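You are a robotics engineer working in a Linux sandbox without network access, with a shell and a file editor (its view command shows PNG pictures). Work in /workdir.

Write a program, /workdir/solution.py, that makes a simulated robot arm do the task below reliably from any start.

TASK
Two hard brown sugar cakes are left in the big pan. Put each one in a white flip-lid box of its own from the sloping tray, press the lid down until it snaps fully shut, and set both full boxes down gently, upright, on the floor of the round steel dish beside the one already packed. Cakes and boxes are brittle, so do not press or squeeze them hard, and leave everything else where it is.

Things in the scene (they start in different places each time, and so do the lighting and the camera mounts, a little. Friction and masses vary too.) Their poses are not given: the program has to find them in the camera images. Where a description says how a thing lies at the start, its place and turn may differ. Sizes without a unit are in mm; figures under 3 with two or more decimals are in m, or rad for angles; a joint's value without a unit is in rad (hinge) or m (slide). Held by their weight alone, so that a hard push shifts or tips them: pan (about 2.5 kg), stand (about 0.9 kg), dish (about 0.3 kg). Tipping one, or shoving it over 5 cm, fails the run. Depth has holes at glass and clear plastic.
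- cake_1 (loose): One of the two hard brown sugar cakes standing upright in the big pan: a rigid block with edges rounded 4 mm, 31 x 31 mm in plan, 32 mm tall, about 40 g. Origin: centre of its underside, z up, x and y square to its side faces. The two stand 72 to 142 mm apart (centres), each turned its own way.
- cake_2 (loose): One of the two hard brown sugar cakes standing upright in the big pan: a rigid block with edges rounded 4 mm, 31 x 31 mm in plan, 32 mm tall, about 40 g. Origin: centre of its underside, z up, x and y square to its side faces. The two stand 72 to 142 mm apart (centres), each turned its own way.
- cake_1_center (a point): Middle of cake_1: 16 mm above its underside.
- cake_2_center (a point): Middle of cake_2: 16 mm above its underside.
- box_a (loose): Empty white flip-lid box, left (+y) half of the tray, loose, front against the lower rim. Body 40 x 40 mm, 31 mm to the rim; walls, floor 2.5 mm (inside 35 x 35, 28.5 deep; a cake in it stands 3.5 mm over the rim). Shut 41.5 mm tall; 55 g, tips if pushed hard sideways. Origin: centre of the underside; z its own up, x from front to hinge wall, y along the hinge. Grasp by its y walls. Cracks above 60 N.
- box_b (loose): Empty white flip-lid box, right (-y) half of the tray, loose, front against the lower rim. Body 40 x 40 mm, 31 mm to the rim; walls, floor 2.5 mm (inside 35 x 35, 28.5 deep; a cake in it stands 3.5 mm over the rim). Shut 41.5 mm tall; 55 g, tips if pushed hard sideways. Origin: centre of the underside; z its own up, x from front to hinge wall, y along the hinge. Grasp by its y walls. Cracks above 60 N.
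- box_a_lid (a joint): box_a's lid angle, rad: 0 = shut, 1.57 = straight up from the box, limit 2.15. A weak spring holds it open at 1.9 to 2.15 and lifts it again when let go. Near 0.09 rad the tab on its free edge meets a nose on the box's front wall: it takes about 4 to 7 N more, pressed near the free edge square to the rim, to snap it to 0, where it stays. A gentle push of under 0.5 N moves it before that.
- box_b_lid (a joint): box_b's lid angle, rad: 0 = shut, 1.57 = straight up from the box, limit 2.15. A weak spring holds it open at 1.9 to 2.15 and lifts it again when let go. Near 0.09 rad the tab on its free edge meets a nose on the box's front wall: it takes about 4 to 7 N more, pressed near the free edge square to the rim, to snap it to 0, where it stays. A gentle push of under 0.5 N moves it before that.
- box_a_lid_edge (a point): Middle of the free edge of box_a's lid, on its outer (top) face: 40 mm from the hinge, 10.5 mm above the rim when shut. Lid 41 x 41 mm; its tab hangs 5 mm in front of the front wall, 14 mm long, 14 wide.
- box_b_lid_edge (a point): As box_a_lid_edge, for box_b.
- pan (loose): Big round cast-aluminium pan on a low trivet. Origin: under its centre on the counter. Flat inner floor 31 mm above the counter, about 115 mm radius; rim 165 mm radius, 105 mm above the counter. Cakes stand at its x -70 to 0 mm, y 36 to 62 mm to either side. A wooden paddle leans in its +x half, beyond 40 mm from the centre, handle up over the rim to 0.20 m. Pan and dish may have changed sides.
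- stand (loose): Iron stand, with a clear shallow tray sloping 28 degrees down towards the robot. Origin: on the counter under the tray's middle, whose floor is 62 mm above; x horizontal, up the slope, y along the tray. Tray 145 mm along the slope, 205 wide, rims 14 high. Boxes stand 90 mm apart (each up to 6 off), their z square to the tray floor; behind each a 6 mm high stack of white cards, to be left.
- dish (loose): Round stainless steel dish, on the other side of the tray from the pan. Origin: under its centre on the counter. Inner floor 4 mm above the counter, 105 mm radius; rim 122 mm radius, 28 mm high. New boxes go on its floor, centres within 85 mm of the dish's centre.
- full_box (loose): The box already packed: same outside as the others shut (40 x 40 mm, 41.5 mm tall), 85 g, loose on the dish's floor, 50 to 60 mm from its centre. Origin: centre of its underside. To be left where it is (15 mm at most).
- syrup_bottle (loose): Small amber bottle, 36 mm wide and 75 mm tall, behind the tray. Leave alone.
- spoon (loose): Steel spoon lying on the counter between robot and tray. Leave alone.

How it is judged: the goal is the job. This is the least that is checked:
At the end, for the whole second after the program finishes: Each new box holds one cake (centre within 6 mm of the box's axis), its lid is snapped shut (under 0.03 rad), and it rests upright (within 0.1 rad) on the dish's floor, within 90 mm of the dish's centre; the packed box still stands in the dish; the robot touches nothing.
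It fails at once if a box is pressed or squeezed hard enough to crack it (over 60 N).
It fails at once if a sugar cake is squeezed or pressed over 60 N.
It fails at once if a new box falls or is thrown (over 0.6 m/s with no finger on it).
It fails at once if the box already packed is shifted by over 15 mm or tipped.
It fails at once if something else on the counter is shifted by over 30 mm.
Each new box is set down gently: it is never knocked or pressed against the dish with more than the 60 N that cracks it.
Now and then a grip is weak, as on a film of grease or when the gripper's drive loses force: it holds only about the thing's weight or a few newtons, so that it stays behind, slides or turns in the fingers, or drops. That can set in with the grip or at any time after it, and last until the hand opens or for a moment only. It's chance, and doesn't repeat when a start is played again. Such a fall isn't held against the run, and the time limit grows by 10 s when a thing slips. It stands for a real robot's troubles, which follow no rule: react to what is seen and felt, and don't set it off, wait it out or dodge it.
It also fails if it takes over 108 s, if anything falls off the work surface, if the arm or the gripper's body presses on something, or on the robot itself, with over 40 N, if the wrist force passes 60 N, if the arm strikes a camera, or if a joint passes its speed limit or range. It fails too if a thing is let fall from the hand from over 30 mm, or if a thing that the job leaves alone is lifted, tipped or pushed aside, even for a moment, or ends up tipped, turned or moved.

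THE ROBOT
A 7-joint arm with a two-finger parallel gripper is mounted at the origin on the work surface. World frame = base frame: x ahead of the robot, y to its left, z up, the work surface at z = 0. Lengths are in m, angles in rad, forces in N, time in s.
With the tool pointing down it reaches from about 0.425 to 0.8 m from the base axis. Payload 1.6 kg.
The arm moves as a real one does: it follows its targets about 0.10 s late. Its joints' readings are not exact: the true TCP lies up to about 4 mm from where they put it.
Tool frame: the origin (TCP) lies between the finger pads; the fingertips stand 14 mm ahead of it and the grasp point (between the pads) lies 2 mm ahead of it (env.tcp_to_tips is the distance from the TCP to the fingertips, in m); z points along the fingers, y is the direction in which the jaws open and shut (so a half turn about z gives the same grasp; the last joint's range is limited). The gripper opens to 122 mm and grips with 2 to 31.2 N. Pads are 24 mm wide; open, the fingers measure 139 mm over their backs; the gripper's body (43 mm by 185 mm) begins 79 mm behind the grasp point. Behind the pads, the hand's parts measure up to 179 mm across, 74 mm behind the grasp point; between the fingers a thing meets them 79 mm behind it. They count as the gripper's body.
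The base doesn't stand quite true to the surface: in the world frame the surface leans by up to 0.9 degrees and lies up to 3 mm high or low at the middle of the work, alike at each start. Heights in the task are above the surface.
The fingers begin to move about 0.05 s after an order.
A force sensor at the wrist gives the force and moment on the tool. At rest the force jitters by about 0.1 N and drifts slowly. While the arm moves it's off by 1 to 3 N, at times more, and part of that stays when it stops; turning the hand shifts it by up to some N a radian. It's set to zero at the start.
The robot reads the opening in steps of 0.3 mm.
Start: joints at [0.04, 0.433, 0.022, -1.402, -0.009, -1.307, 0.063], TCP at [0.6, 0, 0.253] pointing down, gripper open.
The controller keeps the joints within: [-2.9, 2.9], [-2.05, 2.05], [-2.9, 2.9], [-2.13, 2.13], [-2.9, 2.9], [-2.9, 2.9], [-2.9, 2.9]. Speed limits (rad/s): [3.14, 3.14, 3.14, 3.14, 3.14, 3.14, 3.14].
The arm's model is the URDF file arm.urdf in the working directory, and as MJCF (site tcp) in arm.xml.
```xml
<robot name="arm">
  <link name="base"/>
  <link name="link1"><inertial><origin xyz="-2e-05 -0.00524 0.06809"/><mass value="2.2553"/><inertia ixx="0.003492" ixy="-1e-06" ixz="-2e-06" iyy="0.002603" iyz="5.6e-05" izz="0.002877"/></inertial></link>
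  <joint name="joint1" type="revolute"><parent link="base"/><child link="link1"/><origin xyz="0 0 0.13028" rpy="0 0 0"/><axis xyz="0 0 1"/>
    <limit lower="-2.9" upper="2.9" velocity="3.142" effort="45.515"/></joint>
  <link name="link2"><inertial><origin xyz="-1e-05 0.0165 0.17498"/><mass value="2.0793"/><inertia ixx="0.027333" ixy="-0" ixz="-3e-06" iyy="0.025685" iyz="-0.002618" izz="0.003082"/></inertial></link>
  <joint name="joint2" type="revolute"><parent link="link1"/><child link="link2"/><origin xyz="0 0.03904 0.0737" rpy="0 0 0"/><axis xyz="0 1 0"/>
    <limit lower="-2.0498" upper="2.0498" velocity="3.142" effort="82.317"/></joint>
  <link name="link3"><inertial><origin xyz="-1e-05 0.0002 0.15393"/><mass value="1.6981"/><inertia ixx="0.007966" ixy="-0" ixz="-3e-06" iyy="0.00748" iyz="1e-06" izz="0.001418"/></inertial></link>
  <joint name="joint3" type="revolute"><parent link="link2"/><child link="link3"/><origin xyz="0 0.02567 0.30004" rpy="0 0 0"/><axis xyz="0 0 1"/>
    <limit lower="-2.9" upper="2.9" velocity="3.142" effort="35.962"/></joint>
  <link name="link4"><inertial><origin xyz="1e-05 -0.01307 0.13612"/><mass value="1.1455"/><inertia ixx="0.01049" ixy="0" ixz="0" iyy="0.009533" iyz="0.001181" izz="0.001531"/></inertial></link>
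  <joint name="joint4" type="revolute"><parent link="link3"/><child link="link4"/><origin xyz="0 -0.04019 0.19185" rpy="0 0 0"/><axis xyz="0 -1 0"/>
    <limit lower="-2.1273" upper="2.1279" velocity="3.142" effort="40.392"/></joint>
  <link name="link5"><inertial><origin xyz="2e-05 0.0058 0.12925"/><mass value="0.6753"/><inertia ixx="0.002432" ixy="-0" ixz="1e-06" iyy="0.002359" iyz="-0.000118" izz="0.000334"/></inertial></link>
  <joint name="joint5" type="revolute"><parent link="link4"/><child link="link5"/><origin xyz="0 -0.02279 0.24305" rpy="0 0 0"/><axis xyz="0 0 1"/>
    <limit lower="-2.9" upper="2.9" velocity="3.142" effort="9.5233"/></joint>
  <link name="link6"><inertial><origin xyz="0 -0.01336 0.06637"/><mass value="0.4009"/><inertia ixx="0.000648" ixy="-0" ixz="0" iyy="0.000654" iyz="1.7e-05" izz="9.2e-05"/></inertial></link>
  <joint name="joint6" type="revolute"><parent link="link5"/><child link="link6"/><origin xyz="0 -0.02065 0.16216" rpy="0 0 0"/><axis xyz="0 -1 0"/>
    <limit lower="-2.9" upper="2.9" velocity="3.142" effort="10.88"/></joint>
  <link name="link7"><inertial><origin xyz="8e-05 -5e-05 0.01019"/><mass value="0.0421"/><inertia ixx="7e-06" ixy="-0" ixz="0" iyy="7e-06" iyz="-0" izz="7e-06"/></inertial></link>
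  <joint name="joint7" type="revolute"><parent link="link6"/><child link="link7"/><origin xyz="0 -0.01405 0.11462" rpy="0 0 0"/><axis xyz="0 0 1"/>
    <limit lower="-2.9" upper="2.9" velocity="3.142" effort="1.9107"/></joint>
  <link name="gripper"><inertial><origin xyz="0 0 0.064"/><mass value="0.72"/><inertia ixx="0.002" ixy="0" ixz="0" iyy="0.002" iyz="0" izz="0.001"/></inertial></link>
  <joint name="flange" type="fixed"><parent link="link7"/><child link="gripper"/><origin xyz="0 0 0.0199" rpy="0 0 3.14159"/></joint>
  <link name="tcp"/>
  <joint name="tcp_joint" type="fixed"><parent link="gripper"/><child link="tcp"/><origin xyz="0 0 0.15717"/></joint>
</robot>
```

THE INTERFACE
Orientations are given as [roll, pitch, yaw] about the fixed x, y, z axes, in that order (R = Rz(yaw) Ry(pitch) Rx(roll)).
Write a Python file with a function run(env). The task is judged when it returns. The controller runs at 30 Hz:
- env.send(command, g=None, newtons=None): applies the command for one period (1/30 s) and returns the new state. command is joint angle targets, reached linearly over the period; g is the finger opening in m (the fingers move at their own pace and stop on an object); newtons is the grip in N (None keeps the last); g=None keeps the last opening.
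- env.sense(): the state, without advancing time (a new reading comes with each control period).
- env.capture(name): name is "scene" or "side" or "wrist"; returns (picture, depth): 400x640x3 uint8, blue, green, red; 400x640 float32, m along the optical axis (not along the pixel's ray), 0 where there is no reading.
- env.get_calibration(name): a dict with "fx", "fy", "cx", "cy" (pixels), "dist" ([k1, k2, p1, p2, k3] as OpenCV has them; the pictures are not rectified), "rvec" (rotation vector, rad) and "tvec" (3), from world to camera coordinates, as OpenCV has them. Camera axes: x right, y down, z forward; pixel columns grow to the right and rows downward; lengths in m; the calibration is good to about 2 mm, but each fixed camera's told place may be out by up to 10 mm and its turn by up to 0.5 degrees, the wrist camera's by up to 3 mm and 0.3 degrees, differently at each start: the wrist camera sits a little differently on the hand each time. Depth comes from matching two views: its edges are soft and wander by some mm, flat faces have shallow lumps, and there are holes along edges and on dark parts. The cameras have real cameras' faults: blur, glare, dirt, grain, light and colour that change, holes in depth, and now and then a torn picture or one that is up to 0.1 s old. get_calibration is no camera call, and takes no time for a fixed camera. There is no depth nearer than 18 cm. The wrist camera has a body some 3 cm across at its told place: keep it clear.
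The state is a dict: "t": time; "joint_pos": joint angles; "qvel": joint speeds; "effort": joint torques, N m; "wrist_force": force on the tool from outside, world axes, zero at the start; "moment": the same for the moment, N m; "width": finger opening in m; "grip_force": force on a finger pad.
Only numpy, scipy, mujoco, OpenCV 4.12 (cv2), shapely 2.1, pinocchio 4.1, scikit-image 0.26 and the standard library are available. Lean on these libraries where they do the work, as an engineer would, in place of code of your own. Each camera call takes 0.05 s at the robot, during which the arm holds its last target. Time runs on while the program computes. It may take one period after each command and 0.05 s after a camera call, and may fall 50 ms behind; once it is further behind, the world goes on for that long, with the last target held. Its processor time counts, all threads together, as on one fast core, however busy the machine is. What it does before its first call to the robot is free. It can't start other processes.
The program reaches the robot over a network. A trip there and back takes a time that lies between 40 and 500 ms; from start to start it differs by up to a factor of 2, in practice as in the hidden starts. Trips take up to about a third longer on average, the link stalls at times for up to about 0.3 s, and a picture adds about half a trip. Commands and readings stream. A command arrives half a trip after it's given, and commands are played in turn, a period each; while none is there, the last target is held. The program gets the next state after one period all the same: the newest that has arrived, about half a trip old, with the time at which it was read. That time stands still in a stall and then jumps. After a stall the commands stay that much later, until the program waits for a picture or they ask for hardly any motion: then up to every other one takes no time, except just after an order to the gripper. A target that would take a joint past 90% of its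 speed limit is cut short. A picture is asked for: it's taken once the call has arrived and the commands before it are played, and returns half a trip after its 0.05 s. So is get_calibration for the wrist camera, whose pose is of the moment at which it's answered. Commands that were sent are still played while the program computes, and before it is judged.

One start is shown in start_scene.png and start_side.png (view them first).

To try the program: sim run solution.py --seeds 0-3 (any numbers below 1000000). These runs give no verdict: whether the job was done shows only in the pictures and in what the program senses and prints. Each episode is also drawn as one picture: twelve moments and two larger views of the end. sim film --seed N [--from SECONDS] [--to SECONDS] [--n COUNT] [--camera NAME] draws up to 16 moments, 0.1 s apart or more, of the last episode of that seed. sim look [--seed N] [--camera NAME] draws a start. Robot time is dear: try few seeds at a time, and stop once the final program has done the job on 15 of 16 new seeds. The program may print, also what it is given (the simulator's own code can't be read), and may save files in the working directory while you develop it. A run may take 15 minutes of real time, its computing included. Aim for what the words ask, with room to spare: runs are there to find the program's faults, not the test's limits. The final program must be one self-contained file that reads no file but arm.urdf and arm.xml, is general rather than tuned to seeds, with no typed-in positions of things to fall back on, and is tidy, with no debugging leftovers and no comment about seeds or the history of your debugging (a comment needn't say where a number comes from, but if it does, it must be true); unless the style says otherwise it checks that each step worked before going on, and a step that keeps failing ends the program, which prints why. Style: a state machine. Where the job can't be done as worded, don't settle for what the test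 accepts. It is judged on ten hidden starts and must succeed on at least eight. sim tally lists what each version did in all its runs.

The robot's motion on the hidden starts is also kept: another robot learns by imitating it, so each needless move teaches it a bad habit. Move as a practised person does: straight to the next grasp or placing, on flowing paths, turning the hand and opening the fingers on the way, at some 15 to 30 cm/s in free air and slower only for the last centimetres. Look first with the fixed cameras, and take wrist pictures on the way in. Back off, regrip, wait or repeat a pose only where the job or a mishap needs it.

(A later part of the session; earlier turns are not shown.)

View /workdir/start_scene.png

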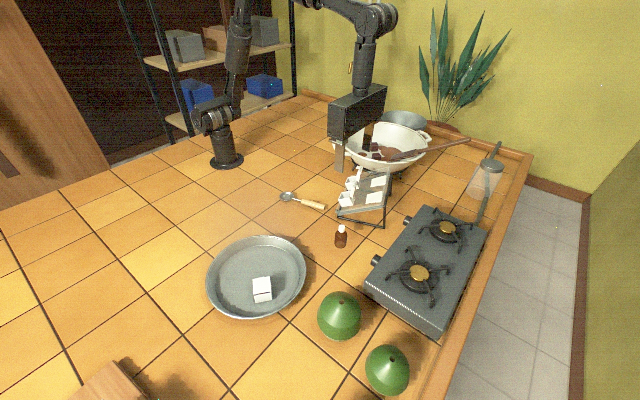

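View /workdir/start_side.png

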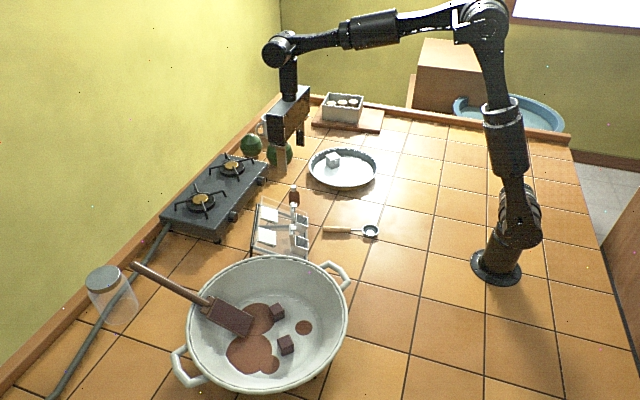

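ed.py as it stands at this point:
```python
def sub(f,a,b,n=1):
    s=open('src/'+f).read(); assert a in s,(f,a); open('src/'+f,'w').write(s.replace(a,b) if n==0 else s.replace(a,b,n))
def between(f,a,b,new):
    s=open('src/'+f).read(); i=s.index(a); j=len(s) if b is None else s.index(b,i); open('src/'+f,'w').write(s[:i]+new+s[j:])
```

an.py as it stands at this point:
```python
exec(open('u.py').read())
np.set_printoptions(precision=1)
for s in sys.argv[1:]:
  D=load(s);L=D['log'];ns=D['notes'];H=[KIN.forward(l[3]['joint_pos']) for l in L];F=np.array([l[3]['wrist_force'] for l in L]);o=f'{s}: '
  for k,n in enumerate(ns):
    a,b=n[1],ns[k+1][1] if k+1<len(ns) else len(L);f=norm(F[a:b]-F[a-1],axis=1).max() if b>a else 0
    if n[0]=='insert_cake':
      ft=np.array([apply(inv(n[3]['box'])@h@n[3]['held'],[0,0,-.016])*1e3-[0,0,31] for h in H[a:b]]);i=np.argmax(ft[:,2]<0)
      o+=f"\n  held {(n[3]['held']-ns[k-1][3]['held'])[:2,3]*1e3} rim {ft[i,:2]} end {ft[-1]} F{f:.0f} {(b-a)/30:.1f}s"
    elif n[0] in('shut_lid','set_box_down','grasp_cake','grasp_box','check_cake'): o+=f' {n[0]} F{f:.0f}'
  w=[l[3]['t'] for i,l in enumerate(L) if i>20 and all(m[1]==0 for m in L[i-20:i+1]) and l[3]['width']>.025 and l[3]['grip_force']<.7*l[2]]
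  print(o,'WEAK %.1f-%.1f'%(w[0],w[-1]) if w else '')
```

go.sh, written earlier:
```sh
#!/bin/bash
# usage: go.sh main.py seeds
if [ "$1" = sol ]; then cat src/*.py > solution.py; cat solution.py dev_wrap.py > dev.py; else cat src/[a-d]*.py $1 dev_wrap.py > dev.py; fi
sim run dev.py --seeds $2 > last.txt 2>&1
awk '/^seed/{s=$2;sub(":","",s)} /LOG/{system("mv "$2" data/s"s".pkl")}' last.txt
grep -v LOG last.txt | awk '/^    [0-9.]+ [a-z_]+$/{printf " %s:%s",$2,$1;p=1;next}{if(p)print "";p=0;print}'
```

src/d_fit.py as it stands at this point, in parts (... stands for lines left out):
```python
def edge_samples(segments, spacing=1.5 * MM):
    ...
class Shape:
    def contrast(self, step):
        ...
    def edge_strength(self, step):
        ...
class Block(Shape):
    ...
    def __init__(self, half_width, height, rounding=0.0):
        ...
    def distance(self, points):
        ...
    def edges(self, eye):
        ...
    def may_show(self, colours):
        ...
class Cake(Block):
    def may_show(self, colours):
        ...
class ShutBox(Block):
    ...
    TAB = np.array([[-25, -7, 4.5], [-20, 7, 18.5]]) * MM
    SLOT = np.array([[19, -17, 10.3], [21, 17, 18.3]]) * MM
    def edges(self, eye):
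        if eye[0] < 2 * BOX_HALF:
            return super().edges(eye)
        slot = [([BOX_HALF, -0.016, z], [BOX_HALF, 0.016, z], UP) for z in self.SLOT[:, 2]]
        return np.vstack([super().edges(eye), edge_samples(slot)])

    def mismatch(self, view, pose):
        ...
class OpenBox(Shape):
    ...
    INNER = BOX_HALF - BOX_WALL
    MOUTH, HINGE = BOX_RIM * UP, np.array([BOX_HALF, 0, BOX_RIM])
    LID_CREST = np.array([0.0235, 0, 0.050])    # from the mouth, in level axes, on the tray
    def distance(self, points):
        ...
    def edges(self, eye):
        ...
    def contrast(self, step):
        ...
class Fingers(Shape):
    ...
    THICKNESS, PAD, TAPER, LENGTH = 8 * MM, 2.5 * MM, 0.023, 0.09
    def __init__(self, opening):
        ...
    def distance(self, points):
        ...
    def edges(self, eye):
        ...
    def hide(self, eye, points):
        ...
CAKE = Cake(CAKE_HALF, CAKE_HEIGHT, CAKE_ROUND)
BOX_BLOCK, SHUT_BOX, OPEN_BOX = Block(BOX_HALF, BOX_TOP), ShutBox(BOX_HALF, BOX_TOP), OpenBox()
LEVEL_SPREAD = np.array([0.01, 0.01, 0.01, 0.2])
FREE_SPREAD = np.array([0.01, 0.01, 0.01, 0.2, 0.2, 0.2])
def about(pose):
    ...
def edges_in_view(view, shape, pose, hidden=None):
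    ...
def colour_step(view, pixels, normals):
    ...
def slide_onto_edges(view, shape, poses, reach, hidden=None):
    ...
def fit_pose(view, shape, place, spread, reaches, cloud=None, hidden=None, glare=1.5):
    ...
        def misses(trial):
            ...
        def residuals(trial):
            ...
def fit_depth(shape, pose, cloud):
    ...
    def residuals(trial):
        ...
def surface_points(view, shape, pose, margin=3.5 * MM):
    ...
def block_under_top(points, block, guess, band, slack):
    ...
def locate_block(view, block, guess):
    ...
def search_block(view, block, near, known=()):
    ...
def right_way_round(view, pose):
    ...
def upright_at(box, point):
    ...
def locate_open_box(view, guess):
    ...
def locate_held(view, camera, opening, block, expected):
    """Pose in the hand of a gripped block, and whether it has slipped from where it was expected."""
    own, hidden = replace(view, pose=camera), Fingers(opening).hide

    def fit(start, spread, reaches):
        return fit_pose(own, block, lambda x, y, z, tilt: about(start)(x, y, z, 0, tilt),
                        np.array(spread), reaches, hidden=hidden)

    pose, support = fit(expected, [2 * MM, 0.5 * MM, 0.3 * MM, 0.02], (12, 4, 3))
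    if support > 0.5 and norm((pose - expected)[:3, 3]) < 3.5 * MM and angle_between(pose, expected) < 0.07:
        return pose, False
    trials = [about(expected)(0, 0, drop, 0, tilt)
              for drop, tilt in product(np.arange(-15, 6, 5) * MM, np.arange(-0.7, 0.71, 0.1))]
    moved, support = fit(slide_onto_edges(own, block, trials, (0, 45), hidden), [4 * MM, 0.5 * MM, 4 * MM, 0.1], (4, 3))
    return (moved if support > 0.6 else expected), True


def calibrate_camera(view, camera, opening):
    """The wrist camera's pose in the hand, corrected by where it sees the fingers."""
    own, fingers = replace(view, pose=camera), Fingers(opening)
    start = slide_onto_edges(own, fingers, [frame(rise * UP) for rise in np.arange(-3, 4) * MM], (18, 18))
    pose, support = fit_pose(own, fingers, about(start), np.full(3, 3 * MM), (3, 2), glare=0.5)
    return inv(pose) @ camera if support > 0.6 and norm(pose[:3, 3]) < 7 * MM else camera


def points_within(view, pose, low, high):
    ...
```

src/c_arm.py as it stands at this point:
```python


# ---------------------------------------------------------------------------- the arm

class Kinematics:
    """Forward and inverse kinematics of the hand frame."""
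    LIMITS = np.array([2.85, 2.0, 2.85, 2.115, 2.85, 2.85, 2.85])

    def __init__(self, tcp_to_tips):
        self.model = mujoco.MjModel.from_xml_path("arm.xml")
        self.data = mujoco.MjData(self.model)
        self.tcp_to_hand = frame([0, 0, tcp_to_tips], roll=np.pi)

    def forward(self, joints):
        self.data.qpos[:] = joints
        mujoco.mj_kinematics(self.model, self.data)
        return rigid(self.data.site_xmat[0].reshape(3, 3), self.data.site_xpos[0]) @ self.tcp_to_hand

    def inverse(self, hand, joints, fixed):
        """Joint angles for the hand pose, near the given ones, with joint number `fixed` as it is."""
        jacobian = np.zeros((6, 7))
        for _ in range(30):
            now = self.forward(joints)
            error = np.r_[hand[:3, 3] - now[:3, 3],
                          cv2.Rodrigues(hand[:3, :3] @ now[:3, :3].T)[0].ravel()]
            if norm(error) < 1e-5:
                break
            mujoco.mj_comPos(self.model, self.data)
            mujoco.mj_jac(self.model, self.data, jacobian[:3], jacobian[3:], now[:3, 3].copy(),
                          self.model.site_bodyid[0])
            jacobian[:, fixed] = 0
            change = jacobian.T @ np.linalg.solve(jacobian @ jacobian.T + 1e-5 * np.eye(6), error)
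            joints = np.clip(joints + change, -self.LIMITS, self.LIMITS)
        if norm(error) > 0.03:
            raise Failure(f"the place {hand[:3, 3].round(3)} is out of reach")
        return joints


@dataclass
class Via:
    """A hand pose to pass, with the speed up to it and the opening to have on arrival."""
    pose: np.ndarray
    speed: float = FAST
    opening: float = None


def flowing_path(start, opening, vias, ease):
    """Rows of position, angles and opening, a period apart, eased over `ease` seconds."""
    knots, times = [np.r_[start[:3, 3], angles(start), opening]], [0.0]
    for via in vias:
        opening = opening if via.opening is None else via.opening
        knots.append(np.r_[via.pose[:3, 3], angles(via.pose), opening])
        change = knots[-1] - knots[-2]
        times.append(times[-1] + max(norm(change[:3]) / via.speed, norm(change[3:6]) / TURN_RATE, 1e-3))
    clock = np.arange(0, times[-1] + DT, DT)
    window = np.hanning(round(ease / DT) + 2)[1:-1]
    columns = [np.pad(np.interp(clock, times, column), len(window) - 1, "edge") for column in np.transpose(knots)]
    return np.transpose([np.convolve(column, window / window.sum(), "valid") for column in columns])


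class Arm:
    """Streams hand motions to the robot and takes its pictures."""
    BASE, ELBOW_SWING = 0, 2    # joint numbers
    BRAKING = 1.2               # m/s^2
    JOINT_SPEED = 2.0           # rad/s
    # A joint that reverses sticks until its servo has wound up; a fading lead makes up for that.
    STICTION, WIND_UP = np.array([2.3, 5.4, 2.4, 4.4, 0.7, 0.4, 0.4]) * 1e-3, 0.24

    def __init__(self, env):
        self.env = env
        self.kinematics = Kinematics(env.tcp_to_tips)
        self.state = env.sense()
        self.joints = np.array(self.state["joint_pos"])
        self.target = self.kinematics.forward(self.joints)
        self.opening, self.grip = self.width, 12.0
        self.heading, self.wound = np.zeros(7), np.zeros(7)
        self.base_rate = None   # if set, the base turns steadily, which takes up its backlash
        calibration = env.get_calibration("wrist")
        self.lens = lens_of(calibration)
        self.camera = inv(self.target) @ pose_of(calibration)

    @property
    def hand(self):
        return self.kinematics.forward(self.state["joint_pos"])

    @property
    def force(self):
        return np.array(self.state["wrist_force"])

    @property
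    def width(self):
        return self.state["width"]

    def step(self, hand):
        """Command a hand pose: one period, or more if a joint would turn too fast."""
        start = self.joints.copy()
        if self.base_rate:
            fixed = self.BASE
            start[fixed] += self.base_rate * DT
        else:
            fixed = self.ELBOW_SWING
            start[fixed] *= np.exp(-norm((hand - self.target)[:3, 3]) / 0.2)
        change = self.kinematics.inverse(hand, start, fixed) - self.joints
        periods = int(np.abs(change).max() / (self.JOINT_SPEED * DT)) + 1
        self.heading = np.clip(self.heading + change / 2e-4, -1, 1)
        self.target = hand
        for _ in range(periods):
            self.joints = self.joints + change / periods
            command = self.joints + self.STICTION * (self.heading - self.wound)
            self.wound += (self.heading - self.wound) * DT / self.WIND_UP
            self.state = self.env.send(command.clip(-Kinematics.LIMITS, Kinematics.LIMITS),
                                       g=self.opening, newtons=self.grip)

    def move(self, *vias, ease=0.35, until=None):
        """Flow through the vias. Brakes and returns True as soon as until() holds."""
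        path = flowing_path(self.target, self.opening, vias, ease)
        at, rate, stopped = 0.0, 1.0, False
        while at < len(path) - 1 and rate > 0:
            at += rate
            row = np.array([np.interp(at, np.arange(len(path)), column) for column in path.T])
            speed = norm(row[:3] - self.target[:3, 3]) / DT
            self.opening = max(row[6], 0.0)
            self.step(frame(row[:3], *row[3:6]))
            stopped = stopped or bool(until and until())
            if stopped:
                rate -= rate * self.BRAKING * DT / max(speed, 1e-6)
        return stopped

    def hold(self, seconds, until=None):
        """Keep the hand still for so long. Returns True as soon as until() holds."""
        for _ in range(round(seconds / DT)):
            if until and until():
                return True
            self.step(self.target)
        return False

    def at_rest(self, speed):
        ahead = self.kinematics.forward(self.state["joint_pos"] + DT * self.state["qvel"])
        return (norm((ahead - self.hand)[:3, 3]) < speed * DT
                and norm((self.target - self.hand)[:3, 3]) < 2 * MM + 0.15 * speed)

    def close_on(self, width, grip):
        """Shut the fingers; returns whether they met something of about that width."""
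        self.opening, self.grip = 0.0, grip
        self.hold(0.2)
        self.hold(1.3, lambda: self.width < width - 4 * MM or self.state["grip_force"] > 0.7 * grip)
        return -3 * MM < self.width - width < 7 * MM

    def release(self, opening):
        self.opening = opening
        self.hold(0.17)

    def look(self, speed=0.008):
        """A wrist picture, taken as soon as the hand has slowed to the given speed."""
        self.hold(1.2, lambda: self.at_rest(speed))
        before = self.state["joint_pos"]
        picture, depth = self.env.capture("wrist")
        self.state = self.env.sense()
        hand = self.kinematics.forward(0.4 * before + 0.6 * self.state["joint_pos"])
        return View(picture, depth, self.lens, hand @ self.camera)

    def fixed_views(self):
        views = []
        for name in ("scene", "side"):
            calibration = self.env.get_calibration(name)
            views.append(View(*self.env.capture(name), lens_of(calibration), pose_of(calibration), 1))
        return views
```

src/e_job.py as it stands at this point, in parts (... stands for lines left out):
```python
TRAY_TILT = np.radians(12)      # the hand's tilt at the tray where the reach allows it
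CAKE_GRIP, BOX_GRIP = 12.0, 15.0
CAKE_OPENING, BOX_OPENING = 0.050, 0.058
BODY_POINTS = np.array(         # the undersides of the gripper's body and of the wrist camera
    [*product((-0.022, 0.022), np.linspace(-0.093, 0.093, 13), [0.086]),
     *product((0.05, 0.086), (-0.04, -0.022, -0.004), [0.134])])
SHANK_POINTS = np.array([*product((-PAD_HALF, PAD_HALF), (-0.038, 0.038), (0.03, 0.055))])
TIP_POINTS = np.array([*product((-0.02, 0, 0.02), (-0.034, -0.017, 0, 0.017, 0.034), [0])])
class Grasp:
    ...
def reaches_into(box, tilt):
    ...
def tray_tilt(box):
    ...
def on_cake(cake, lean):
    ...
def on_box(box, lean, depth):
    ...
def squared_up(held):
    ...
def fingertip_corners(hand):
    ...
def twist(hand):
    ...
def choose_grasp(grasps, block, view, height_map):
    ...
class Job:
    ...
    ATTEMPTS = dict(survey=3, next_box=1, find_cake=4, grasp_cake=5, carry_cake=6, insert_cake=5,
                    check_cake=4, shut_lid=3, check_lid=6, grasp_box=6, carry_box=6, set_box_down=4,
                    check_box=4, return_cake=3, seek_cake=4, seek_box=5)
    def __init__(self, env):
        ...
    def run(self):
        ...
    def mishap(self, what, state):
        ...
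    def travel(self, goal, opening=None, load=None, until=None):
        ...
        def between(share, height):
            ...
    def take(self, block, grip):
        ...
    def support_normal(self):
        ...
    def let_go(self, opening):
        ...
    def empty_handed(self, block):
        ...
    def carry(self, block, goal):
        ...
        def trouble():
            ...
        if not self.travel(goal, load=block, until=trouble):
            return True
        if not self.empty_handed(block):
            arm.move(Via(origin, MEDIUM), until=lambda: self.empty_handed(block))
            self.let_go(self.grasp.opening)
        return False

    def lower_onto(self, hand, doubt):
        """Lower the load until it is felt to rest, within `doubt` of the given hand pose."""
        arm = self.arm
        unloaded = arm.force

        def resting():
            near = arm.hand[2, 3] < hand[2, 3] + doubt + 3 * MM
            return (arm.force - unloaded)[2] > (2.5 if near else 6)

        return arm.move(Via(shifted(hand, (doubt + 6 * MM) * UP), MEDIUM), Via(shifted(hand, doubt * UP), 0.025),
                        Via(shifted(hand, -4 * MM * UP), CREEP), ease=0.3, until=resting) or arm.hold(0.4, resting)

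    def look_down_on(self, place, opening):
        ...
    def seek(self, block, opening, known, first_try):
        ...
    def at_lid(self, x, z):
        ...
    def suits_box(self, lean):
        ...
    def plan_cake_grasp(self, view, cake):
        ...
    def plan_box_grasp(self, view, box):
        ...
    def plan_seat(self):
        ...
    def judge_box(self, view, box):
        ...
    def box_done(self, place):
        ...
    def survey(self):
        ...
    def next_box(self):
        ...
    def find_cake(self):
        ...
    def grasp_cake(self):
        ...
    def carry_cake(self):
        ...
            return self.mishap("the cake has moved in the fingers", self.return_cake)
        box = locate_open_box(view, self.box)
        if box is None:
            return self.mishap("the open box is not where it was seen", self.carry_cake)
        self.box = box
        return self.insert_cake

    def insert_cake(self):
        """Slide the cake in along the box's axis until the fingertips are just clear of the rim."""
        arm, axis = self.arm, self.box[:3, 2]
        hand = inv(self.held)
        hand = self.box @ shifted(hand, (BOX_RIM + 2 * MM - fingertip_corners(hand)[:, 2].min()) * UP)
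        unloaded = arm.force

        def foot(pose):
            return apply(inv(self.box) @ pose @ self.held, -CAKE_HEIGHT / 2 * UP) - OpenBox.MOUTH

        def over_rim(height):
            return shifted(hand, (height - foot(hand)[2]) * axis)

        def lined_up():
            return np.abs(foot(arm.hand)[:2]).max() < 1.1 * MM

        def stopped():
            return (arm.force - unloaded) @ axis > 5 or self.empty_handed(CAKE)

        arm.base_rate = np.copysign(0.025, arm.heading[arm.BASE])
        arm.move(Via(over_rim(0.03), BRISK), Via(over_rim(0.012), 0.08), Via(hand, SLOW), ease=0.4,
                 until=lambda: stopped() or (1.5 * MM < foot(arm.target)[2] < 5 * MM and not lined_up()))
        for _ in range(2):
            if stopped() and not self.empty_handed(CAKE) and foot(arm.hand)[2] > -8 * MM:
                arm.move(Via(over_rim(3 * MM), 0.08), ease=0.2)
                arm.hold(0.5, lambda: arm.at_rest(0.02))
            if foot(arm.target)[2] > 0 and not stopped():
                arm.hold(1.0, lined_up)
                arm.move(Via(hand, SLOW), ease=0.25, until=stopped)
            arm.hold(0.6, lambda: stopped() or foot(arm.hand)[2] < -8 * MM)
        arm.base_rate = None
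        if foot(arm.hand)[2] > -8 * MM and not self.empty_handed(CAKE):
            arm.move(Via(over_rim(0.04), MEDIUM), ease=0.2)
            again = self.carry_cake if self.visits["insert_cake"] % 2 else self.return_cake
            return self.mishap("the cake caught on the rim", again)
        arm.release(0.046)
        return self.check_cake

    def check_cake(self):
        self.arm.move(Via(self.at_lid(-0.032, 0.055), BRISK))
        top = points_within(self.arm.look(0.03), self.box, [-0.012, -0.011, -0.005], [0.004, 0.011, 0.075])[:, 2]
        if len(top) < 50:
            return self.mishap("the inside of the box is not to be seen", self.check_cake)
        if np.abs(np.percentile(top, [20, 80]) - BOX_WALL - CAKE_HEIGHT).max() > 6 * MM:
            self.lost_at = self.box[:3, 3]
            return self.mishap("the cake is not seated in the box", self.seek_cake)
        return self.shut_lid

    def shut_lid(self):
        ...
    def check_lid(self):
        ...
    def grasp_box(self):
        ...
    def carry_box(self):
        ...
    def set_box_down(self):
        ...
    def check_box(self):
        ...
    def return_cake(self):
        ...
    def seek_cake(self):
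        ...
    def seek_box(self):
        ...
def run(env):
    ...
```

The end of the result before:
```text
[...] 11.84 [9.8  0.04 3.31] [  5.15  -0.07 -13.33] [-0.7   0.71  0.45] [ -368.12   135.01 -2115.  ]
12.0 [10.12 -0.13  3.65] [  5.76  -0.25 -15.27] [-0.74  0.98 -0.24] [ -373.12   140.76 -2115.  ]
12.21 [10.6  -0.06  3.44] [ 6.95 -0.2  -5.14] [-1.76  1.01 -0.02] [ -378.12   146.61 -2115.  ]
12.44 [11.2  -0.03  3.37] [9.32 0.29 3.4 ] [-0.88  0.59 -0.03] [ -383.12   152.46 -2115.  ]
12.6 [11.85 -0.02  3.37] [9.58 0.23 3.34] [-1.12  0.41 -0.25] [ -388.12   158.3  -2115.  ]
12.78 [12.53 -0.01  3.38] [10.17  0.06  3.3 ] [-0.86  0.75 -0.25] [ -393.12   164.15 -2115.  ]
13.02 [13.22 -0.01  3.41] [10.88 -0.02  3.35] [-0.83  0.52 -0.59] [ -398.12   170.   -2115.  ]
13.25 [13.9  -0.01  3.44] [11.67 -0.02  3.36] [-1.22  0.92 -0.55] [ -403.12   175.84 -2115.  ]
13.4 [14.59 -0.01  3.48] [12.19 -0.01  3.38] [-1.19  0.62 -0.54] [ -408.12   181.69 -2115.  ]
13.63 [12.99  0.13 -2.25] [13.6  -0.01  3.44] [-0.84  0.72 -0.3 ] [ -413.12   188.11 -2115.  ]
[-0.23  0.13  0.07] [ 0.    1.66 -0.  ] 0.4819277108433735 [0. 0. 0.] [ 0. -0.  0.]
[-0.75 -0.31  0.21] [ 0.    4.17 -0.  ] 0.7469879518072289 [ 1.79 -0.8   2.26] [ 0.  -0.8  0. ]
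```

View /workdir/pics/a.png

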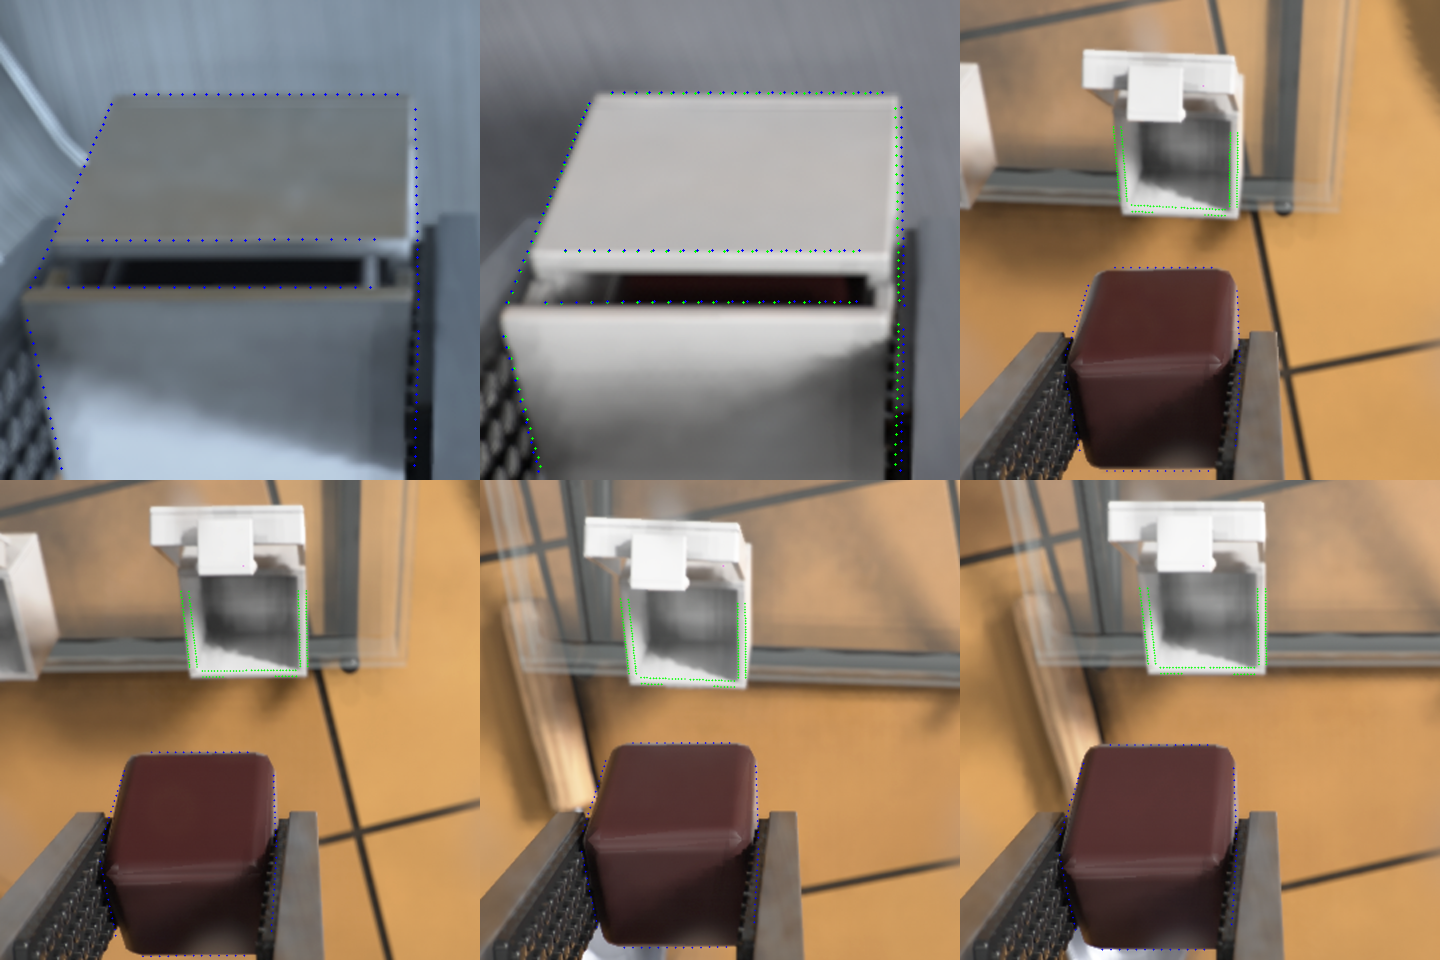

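```bash
cd /workdir; python - <<'E'
from ed import *
sub('d_fit.py','''        slot = [([BOX_HALF, -0.016, z], [BOX_HALF, 0.016, z], UP) for z in self.SLOT[:, 2]]''','''        slot = [([x, -0.014, z], [x, 0.014, z], UP) for x, z in zip((BOX_HALF - BOX_WALL, BOX_HALF), self.SLOT[:, 2])]''')
sub('d_fit.py','support > 0.5 and norm((pose - expected)[:3, 3]) < 3.5 * MM and angle_between(pose, expected) < 0.07','support > 0.45 and norm((pose - expected)[:3, 3]) < 3.5 * MM and angle_between(pose, expected) < 0.08')
sub('c_arm.py','''    BASE, ELBOW_SWING = 0, 2    # joint numbers
''','''    SWING_REST, SWING_RANGE = -0.14, 0.14   # rad; swung this way, the arm folds a little further
''')
sub('c_arm.py','class Kinematics:','BASE, SWING, ELBOW = 0, 2, 3    # joint numbers\n\n\nclass Kinematics:')
sub('c_arm.py','''near the given ones, with joint number `fixed` as it is."""''','''near the given ones.

        Joint number `fixed` stays as it is, unless the elbow runs into its limit.
        """''')
sub('c_arm.py','''            joints = np.clip(joints + change''','''            if abs(joints[ELBOW] + change[ELBOW]) > self.LIMITS[ELBOW]:
                fixed = ELBOW
            joints = np.clip(joints + change''')
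between('c_arm.py','        if self.base_rate:','        change = self.kin','''        swung = start[SWING] - self.SWING_REST
        if self.base_rate and abs(swung) < self.SWING_RANGE:
            fixed = BASE
            start[BASE] += self.base_rate * DT
        else:
            fixed, self.base_rate = SWING, None
            start[SWING] -= swung * norm((hand - self.target)[:3, 3]) / 0.15
''')
between('e_job.py','    def insert_cake','    def check_cake','''    def insert_cake(self):
        """A cake that sags in the fingers catches on the lower rim, so a second try aims further uphill."""
        if not (self.slide_in(0.0) or self.slide_in(2.5 * MM)):
            self.way_out = [Via(shifted(self.arm.target, 0.06 * self.box[:3, 2]), BRISK)]
            return self.mishap("the cake caught on the rim", self.return_cake)
        self.arm.release(0.046)
        return self.check_cake

''')
sub('e_job.py','    def lower_onto','''    def slide_in(self, uphill):
        """Slide the cake down the box's axis until the fingertips are just clear of the rim.

        Returns False, having backed off, if the cake is stopped at the mouth.
        """
        arm, axis = self.arm, self.box[:3, 2]
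        mouth = self.box @ frame(OpenBox.MOUTH + [uphill, 0, 0])
        hand = inv(self.held)
        hand = mouth @ shifted(hand, (2 * MM - fingertip_corners(hand)[:, 2].min()) * UP)
        unloaded = arm.force

        def foot(pose):
            return apply(inv(mouth) @ pose @ self.held, -CAKE_HEIGHT / 2 * UP)

        def over_rim(height):
            return shifted(hand, (height - foot(hand)[2]) * axis)

        def lined_up():
            return np.abs(foot(arm.hand)[:2]).max() < 1.2 * MM

        def entered():
            return foot(arm.hand)[2] < -8 * MM

        def stopped():
            return (arm.force - unloaded) @ axis > 5 or self.empty_handed(CAKE)

        approach = [Via(over_rim(height), speed) for height, speed in ((0.03, BRISK), (0.012, 0.08), (0.003, SLOW))
                    if height < foot(arm.target)[2]]
        arm.base_rate = np.copysign(0.025, arm.heading[BASE])
        if arm.move(*approach, Via(hand, SLOW), ease=0.4,
                    until=lambda: stopped() or (1.5 * MM < foot(arm.target)[2] < 4 * MM and not lined_up())):
            arm.hold(1.0, lambda: stopped() or lined_up())
            if not stopped():
                arm.move(Via(hand, SLOW), ease=0.2, until=stopped)
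        arm.hold(0.8, lambda: stopped() or entered())
        arm.base_rate = None
        if entered() or self.empty_handed(CAKE):
            return True
        arm.move(Via(over_rim(6 * MM), MEDIUM), ease=0.15)
        arm.hold(1.0, lambda: arm.at_rest(0.02))
        return False

    def lower_onto''')
E
cat > t15.py <<'E'
exec(open('u.py').read())
rng=np.random.default_rng(0)
q0=np.array([0.04,0.433,0.022,-1.402,-0.009,-1.307,0.063]);h0=KIN.forward(q0);R=[]
while len(R)<400:
    r,b=rng.uniform(.4,.76),rng.uniform(-.9,.9);h=frame([r*np.cos(b),r*np.sin(b),rng.uniform(.02,.2)],rng.uniform(-2.2,2.2),rng.uniform(-.85,.85))
    if not comfortable(h): continue
    q=q0.copy();mx=0;me=0
    try:
      prev=h0
      for row in flowing_path(h0,0,[Via(h)],.3):
        p=lean_into_reach(frame(row[:3],*row[3:6]));s=q.copy();s[2]-=(s[2]+.14)*.06;n=KIN.inverse(p,s,2);mx=max(mx,abs(n-q).max()*30);q=n;me=max(me,norm((KIN.forward(q)-p)[:3]))
    except Failure: me=9
    R.append((mx,me))
    if me>.001 or mx>3: print(ps(h),round(mx,1),round(me,3),q,round(norm(apply(h,[0,0,TIPS_TO_WRIST])-SHOULDER),3))
print(np.percentile(R,[50,95],axis=0))
E
python t15.py | tail -22; python t13.py 7 8 6 9 5 3 2>&1| grep heldbox
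```

```text
[ 597.24 -101.81   36.84] [-77.58  47.07   0.  ] 3.1 0.0 [ 0.33  0.74 -0.13 -1.86 -1.03 -0.89  2.41] 0.563
[ 441.76 -243.12   29.1 ] [81.54 46.    0.  ] 3.1 0.0 [-0.72  0.82 -0.13 -1.56  0.69 -1.41 -2.61] 0.617
[[1.02 0.  ]
 [2.25 0.  ]]
7 heldbox [-1.28  1.06 -1.91] [ 0.    0.52 -0.  ] False
7 heldbox [-0.25  0.49 -0.68] [0.   0.46 0.  ] False
8 heldbox [-0.43 -0.26  0.09] [ 0.   0.2 -0. ] False
8 heldbox [-0.73  0.23 -0.73] [ 0.   -0.27 -0.  ] False
6 heldbox [ 0.08 -0.13  0.03] [ 0.   -0.84  0.  ] False
6 heldbox [-0.32 -0.04  0.08] [ 0.  -0.1  0. ] False
9 heldbox [-0.52  0.55 -0.08] [ 0.   -0.04 -0.  ] False
9 heldbox [-0.89  0.51 -0.27] [0.   0.63 0.  ] False
5 heldbox [0. 0. 0.] [ 0. -0. -0.] True
5 heldbox [ 0.28  0.29 -0.11] [ 0.    0.12 -0.  ] False
3 heldbox [-0.73  0.45 -0.1 ] [ 0.  -0.3  0. ] False
3 heldbox [-0.25  0.03  0.1 ] [ 0.   -0.71  0.  ] False
```

```bash
cd /workdir; python - <<'E'
from ed import *
between('d_fit.py','    pose, support = fit(expected','def calibrate_camera','''    def in_place(pose):
        return norm((pose - expected)[:3, 3]) < 3.5 * MM and angle_between(pose, expected) < 0.08

    near, near_support = fit(expected, [2 * MM, 0.5 * MM, 0.3 * MM, 0.02], (12, 4, 3))
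    if in_place(near) and near_support > 0.65:
        return near, False
    trials = [about(expected)(0, 0, drop, 0, tilt)
              for drop, tilt in product(np.arange(-15, 6, 5) * MM, np.arange(-0.7, 0.71, 0.1))]
    start = slide_onto_edges(own, block, trials, (0, 45), hidden)
    far, far_support = fit(start, [4 * MM, 0.5 * MM, 4 * MM, 0.1], (4, 3))
    if far_support > max(0.55, (near_support + 0.25) * in_place(near)):
        return far, not in_place(far)
    return (near, False) if in_place(near) and near_support > 0.25 else (expected, True)


''')
E
python t13.py 5 | grep held; sed -i 's/printf " %s:%s",$2,$1/printf " %s:%d",$2,$1/' go.sh; ./go.sh sol 10-17; python an.py 10 11 12 13 14 15 16 17
```

```text
5 open crest [23.35 -0.26 50.  ] depth-only [0.08 0.45 0.28] held [-0.74  0.08 -0.01] False
5 open crest [23.85 -0.27 50.06] depth-only [0.02 0.05 0.29] held [-0.63  0.12 -0.02] False
5 heldbox [-1.09  0.86  0.27] [ 0.   -0.76  0.  ] False
5 heldbox [ 0.28  0.29 -0.11] [ 0.    0.12 -0.  ] False
seed 10: ran (47.38 s, 0.64 s of it while the program computed)
  peaks : {'wrist_N': 17.48, 'joint_speed': 0.33}
 survey:0 next_box:1 find_cake:1 grasp_cake:3 carry_cake:5 insert_cake:8 check_cake:10 shut_lid:11 check_lid:14 grasp_box:15 carry_box:16 set_box_down:19 next_box:21 find_cake:21 grasp_cake:26 carry_cake:28 insert_cake:31 check_cake:33 shut_lid:34 check_lid:36 grasp_box:38 carry_box:39 set_box_down:42 check_box:43
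    Both boxes are packed, shut and standing in the dish.
    END t=45.4
seed 11: ran (46.71 s, 0.88 s of it while the program computed)
  peaks : {'wrist_N': 18.93, 'joint_speed': 0.22}
 survey:0 next_box:1 find_cake:1 grasp_cake:3 carry_cake:5 insert_cake:8 check_cake:10 shut_lid:11 check_lid:14 grasp_box:15 carry_box:16 set_box_down:19 next_box:21 find_cake:21 grasp_cake:26 carry_cake:27 insert_cake:30 check_cake:32 shut_lid:33 check_lid:35 grasp_box:37 carry_box:38 set_box_down:41 check_box:43
    Both boxes are packed, shut and standing in the dish.
    END t=44.6
seed 12: ran (46.69 s, 0.75 s of it while the program computed)
  peaks : {'wrist_N': 19.27, 'joint_speed': 0.34}
 survey:0 next_box:1 find_cake:1 grasp_cake:4 carry_cake:5 insert_cake:8 check_cake:10 shut_lid:11 check_lid:13 grasp_box:15 carry_box:16 set_box_down:19 next_box:20 find_cake:20 grasp_cake:25 carry_cake:27 insert_cake:30 check_cake:32 shut_lid:33 check_lid:35 grasp_box:37 carry_box:38 set_box_down:41 check_box:43
    Both boxes are packed, shut and standing in the dish.
    END t=44.8
seed 13: ran (48.47 s, 0.81 s of it while the program computed)
  peaks : {'wrist_N': 22.64, 'joint_speed': 0.37}
 survey:0 next_box:1 find_cake:1 grasp_cake:4 carry_cake:5 insert_cake:8 check_cake:10 shut_lid:11 check_lid:14 grasp_box:15 carry_box:17 set_box_down:20 next_box:21 find_cake:21 grasp_cake:26 carry_cake:28 insert_cake:31 check_cake:33 shut_lid:34 check_lid:37 grasp_box:38 carry_box:40 set_box_down:42 check_box:44
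    Both boxes are packed, shut and standing in the dish.
    END t=46.4
seed 14: ran (50.72 s, 0.95 s of it while the program computed)
  peaks : {'wrist_N': 15.47, 'joint_speed': 0.41}
 survey:0 next_box:1 find_cake:1 grasp_cake:3 carry_cake:5 insert_cake:7 check_cake:9 shut_lid:10 check_lid:13 grasp_box:14 carry_box:15 set_box_down:18 next_box:20 find_cake:20 grasp_cake:25 carry_cake:26
    27.6 s: the grip on the cake gave way
 seek_cake:27 grasp_cake:30 carry_cake:31 insert_cake:34 check_cake:36 shut_lid:37 check_lid:40 grasp_box:41 carry_box:42 set_box_down:45 check_box:47
    Both boxes are packed, shut and standing in the dish.
    END t=48.7
seed 15: ran (47.84 s, 0.85 s of it while the program computed)
  peaks : {'wrist_N': 20.77, 'joint_speed': 0.28}
 survey:0 next_box:1 find_cake:1 grasp_cake:3 carry_cake:5 insert_cake:8 check_cake:10 shut_lid:11 check_lid:14 grasp_box:15 carry_box:16 set_box_down:19 next_box:21 find_cake:21 grasp_cake:25 carry_cake:27 insert_cake:31 check_cake:33 shut_lid:34 check_lid:36 grasp_box:38 carry_box:39 set_box_down:42 check_box:44
    Both boxes are packed, shut and standing in the dish.
    END t=45.8
seed 16: ran (73.7 s, 1.48 s of it while the program computed)
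  peaks : {'wrist_N': 16.37, 'joint_speed': 0.36}
 survey:0 next_box:1 find_cake:1 grasp_cake:3 carry_cake:5 insert_cake:8 check_cake:10 shut_lid:11 check_lid:14 grasp_box:15 carry_box:16 set_box_down:19 next_box:21 find_cake:21 grasp_cake:26 carry_cake:27
    28.7 s: the grip on the cake gave way
 seek_cake:28 grasp_cake:31 carry_cake:33
    36.1 s: the cake has moved in the fingers
 return_cake:36 seek_cake:41 grasp_cake:43 carry_cake:45
    49.0 s: the cake has moved in the fingers
 return_cake:49 seek_cake:52 grasp_cake:55 carry_cake:57
    60.3 s: the cake has moved in the fingers
 return_cake:60 seek_cake:64 grasp_cake:66 carry_cake:68
    71.6 s: the cake has moved in the fingers
    Stopped: step return_cake keeps failing.
    END t=71.7
seed 17: ran (47.05 s, 0.72 s of it while the program computed)
  peaks : {'wrist_N': 17.4, 'joint_speed': 0.24}
 survey:0 next_box:1 find_cake:1 grasp_cake:3 carry_cake:5 insert_cake:8 check_cake:10 shut_lid:11 check_lid:13 grasp_box:15 carry_box:16 set_box_down:19 next_box:20 find_cake:20 grasp_cake:25 carry_cake:27 insert_cake:30 check_cake:32 shut_lid:33 check_lid:36 grasp_box:37 carry_box:38 set_box_down:41 check_box:43
    Both boxes are packed, shut and standing in the dish.
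    END t=45.1
8 run
10:  grasp_cake F3
  held [0.3 0.3] rim [0.4 0.1] end [  0.    0.2 -15.8] F2 1.8s check_cake F2 shut_lid F10 grasp_box F3 set_box_down F6 grasp_cake F3
  held [-1.7  0.1] rim [ 0.4 -0.4] end [  0.1   0.1 -14. ] F2 1.8s check_cake F2 shut_lid F9 grasp_box F2 set_box_down F7 
11:  grasp_cake F3
  held [-0.4  0.1] rim [ 0.4 -0.1] end [  0.3  -0.  -16.2] F3 1.9s check_cake F2 shut_lid F10 grasp_box F2 set_box_down F6 grasp_cake F2
  held [-0.6  0.4] rim [ 0.4 -0. ] end [  0.3   0.  -15.3] F2 1.9s check_cake F2 shut_lid F10 grasp_box F2 set_box_down F7 
12:  grasp_cake F2
  held [-0.7  0.4] rim [ 0.8 -1.8] end [ -0.1   0.2 -16.4] F2 1.9s check_cake F3 shut_lid F11 grasp_box F2 set_box_down F6 grasp_cake F2
  held [-1.3  0.5] rim [0.9 0. ] end [ -0.    0.1 -15.4] F2 1.9s check_cake F3 shut_lid F9 grasp_box F3 set_box_down F7 
13:  grasp_cake F2
  held [-0.7 -0. ] rim [ 0.6 -0.7] end [  0.6   0.3 -15.8] F2 1.9s check_cake F2 shut_lid F10 grasp_box F2 set_box_down F7 grasp_cake F2
  held [-1.1  0.1] rim [0.4 0.1] end [  0.    0.1 -15.3] F2 1.9s check_cake F2 shut_lid F9 grasp_box F3 set_box_down F7 WEAK 9.2-9.3
14:  grasp_cake F3
  held [-0.5  0.4] rim [0.4 0.2] end [  0.    0.1 -14.9] F2 1.8s check_cake F2 shut_lid F9 grasp_box F3 set_box_down F6 grasp_cake F3 grasp_cake F5
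  held [-0.2 -0.1] rim [0.5 0. ] end [  0.    0.1 -14.9] F3 1.8s check_cake F2 shut_lid F9 grasp_box F2 set_box_down F6 WEAK 27.2-27.4
15:  grasp_cake F2
  held [-0.7  0.1] rim [0.5 0. ] end [  0.1   0.1 -12.7] F3 1.9s check_cake F2 shut_lid F9 grasp_box F3 set_box_down F7 grasp_cake F3
  held [0.3 0.3] rim [-0.4 -0. ] end [ -0.2   0.  -14.5] F2 2.1s check_cake F2 shut_lid F10 grasp_box F2 set_box_down F6 
16:  grasp_cake F2
  held [-0.3 -0. ] rim [0.5 0.1] end [ -0.1   0.  -14.5] F2 2.0s check_cake F3 shut_lid F8 grasp_box F2 set_box_down F6 grasp_cake F4 grasp_cake F5 grasp_cake F4 grasp_cake F5 grasp_cake F4 WEAK 28.2-28.6
17:  grasp_cake F2
  held [-0.3  0.8] rim [ 0.3 -0. ] end [ -0.    0.1 -16. ] F3 1.9s check_cake F2 shut_lid F9 grasp_box F2 set_box_down F6 grasp_cake F3
  held [-1.1  0.3] rim [ 0.4 -0. ] end [ -0.1   0.1 -16.2] F2 1.9s check_cake F3 shut_lid F10 grasp_box F2 set_box_down F7
```

```bash
cd /workdir; cat > t16.py <<'E'
exec(open('u.py').read())
ims=[]
for s in sys.argv[1:]:
 D=load(s)
 for k,n in enumerate(D['notes']):
  if n[0]=='carry_cake' and (k+1==len(D['notes']) or D['notes'][k+1][2]>n[2]):
    v=pic(D,n);o=replace(v,pose=n[4]);e=n[3]['held']
    p,su=fit_pose(o,CAKE,lambda x,y,z,t:about(e)(x,y,z,0,t),np.array([.002,.0005,.0003,.02]),(12,4,3),hidden=Fingers(v.st['width']).hide);h,sl=locate_held(v,n[4],v.st['width'],CAKE,e);print(ps(e),'|',ps(p),round(su,2),'|',ps(h),sl);ims.append(overlay(o,[(CAKE,e),(CAKE,h)],200,2))
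  if n[0]=='seek_cake':
    v=pic(D,n);c=search_block(v,CAKE,n[3]['lost_at']);print('seek',ps(turned_like(c,np.eye(4))),ps(n[3]['cake']),(v.hand-KIN.forward(D['log'][v.i-1][3]['joint_pos']))[:3,3]*1e3);ims.append(overlay(v,[(CAKE,c)],100,4))
tile(ims[:8],4,'a.png')
E
python t16.py 16
```

View /workdir/pics/a.png

```text
[ 2.4  -0.   -5.71] [ 0.   23.99  0.  ] | [ 2.1  -0.04 -5.75] [ 0.   24.07  0.  ] 1.0 | [ 2.1  -0.04 -5.75] [ 0.   24.07  0.  ] False
seek [ 395.71 -418.17   44.89] [27.06  0.68 -0.46] [ 393.46 -420.32   42.79] [-63.12   0.21   0.7 ] [-0.69 -0.69 -0.87]
[ 3.49  0.   -5.08] [ 0.   24.56 -0.  ] | [ 4.51 -0.18 -5.19] [ 0.   24.55 -0.  ] 0.37 | [ 5.89 -0.02  0.05] [ 0.   46.07 -0.  ] True
seek [ 384.98 -427.55   45.11] [26.22  0.35 -1.05] [ 393.46 -420.32   42.79] [-63.12   0.21   0.7 ] [-0.4  -0.43 -0.62]
[ 1.19 -0.   -6.11] [ 0.   24.51 -0.  ] | [ 3.35  0.07 -6.15] [ 0.   24.38 -0.  ] 0.48 | [ 4.28  0.3  -2.09] [ 0.   44.79 -0.  ] True
seek [ 388.22 -426.39   45.11] [24.57  0.72 -0.43] [ 393.46 -420.32   42.79] [-63.12   0.21   0.7 ] [ 1.18  1.02 -0.59]
[ 2.87  0.   -5.29] [ 0.   24.52  0.  ] | [ 4.4 -0.2 -5.4] [ 0.   24.36  0.  ] 0.5 | [ 5.44  0.01 -0.68] [ 0.   46.14  0.  ] True
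seek [ 388.03 -426.41   45.08] [27.53 -1.39 -0.18] [ 393.46 -420.32   42.79] [-63.12   0.21   0.7 ] [ 0.94  0.78 -0.75]
[ 0.63 -0.   -6.22] [ 0.   24.47  0.  ] | [ 1.25 -0.16 -6.3 ] [ 0.   24.28  0.  ] 0.15 | [ -0.74   0.42 -10.97] [ 0.   26.52  0.  ] True
```

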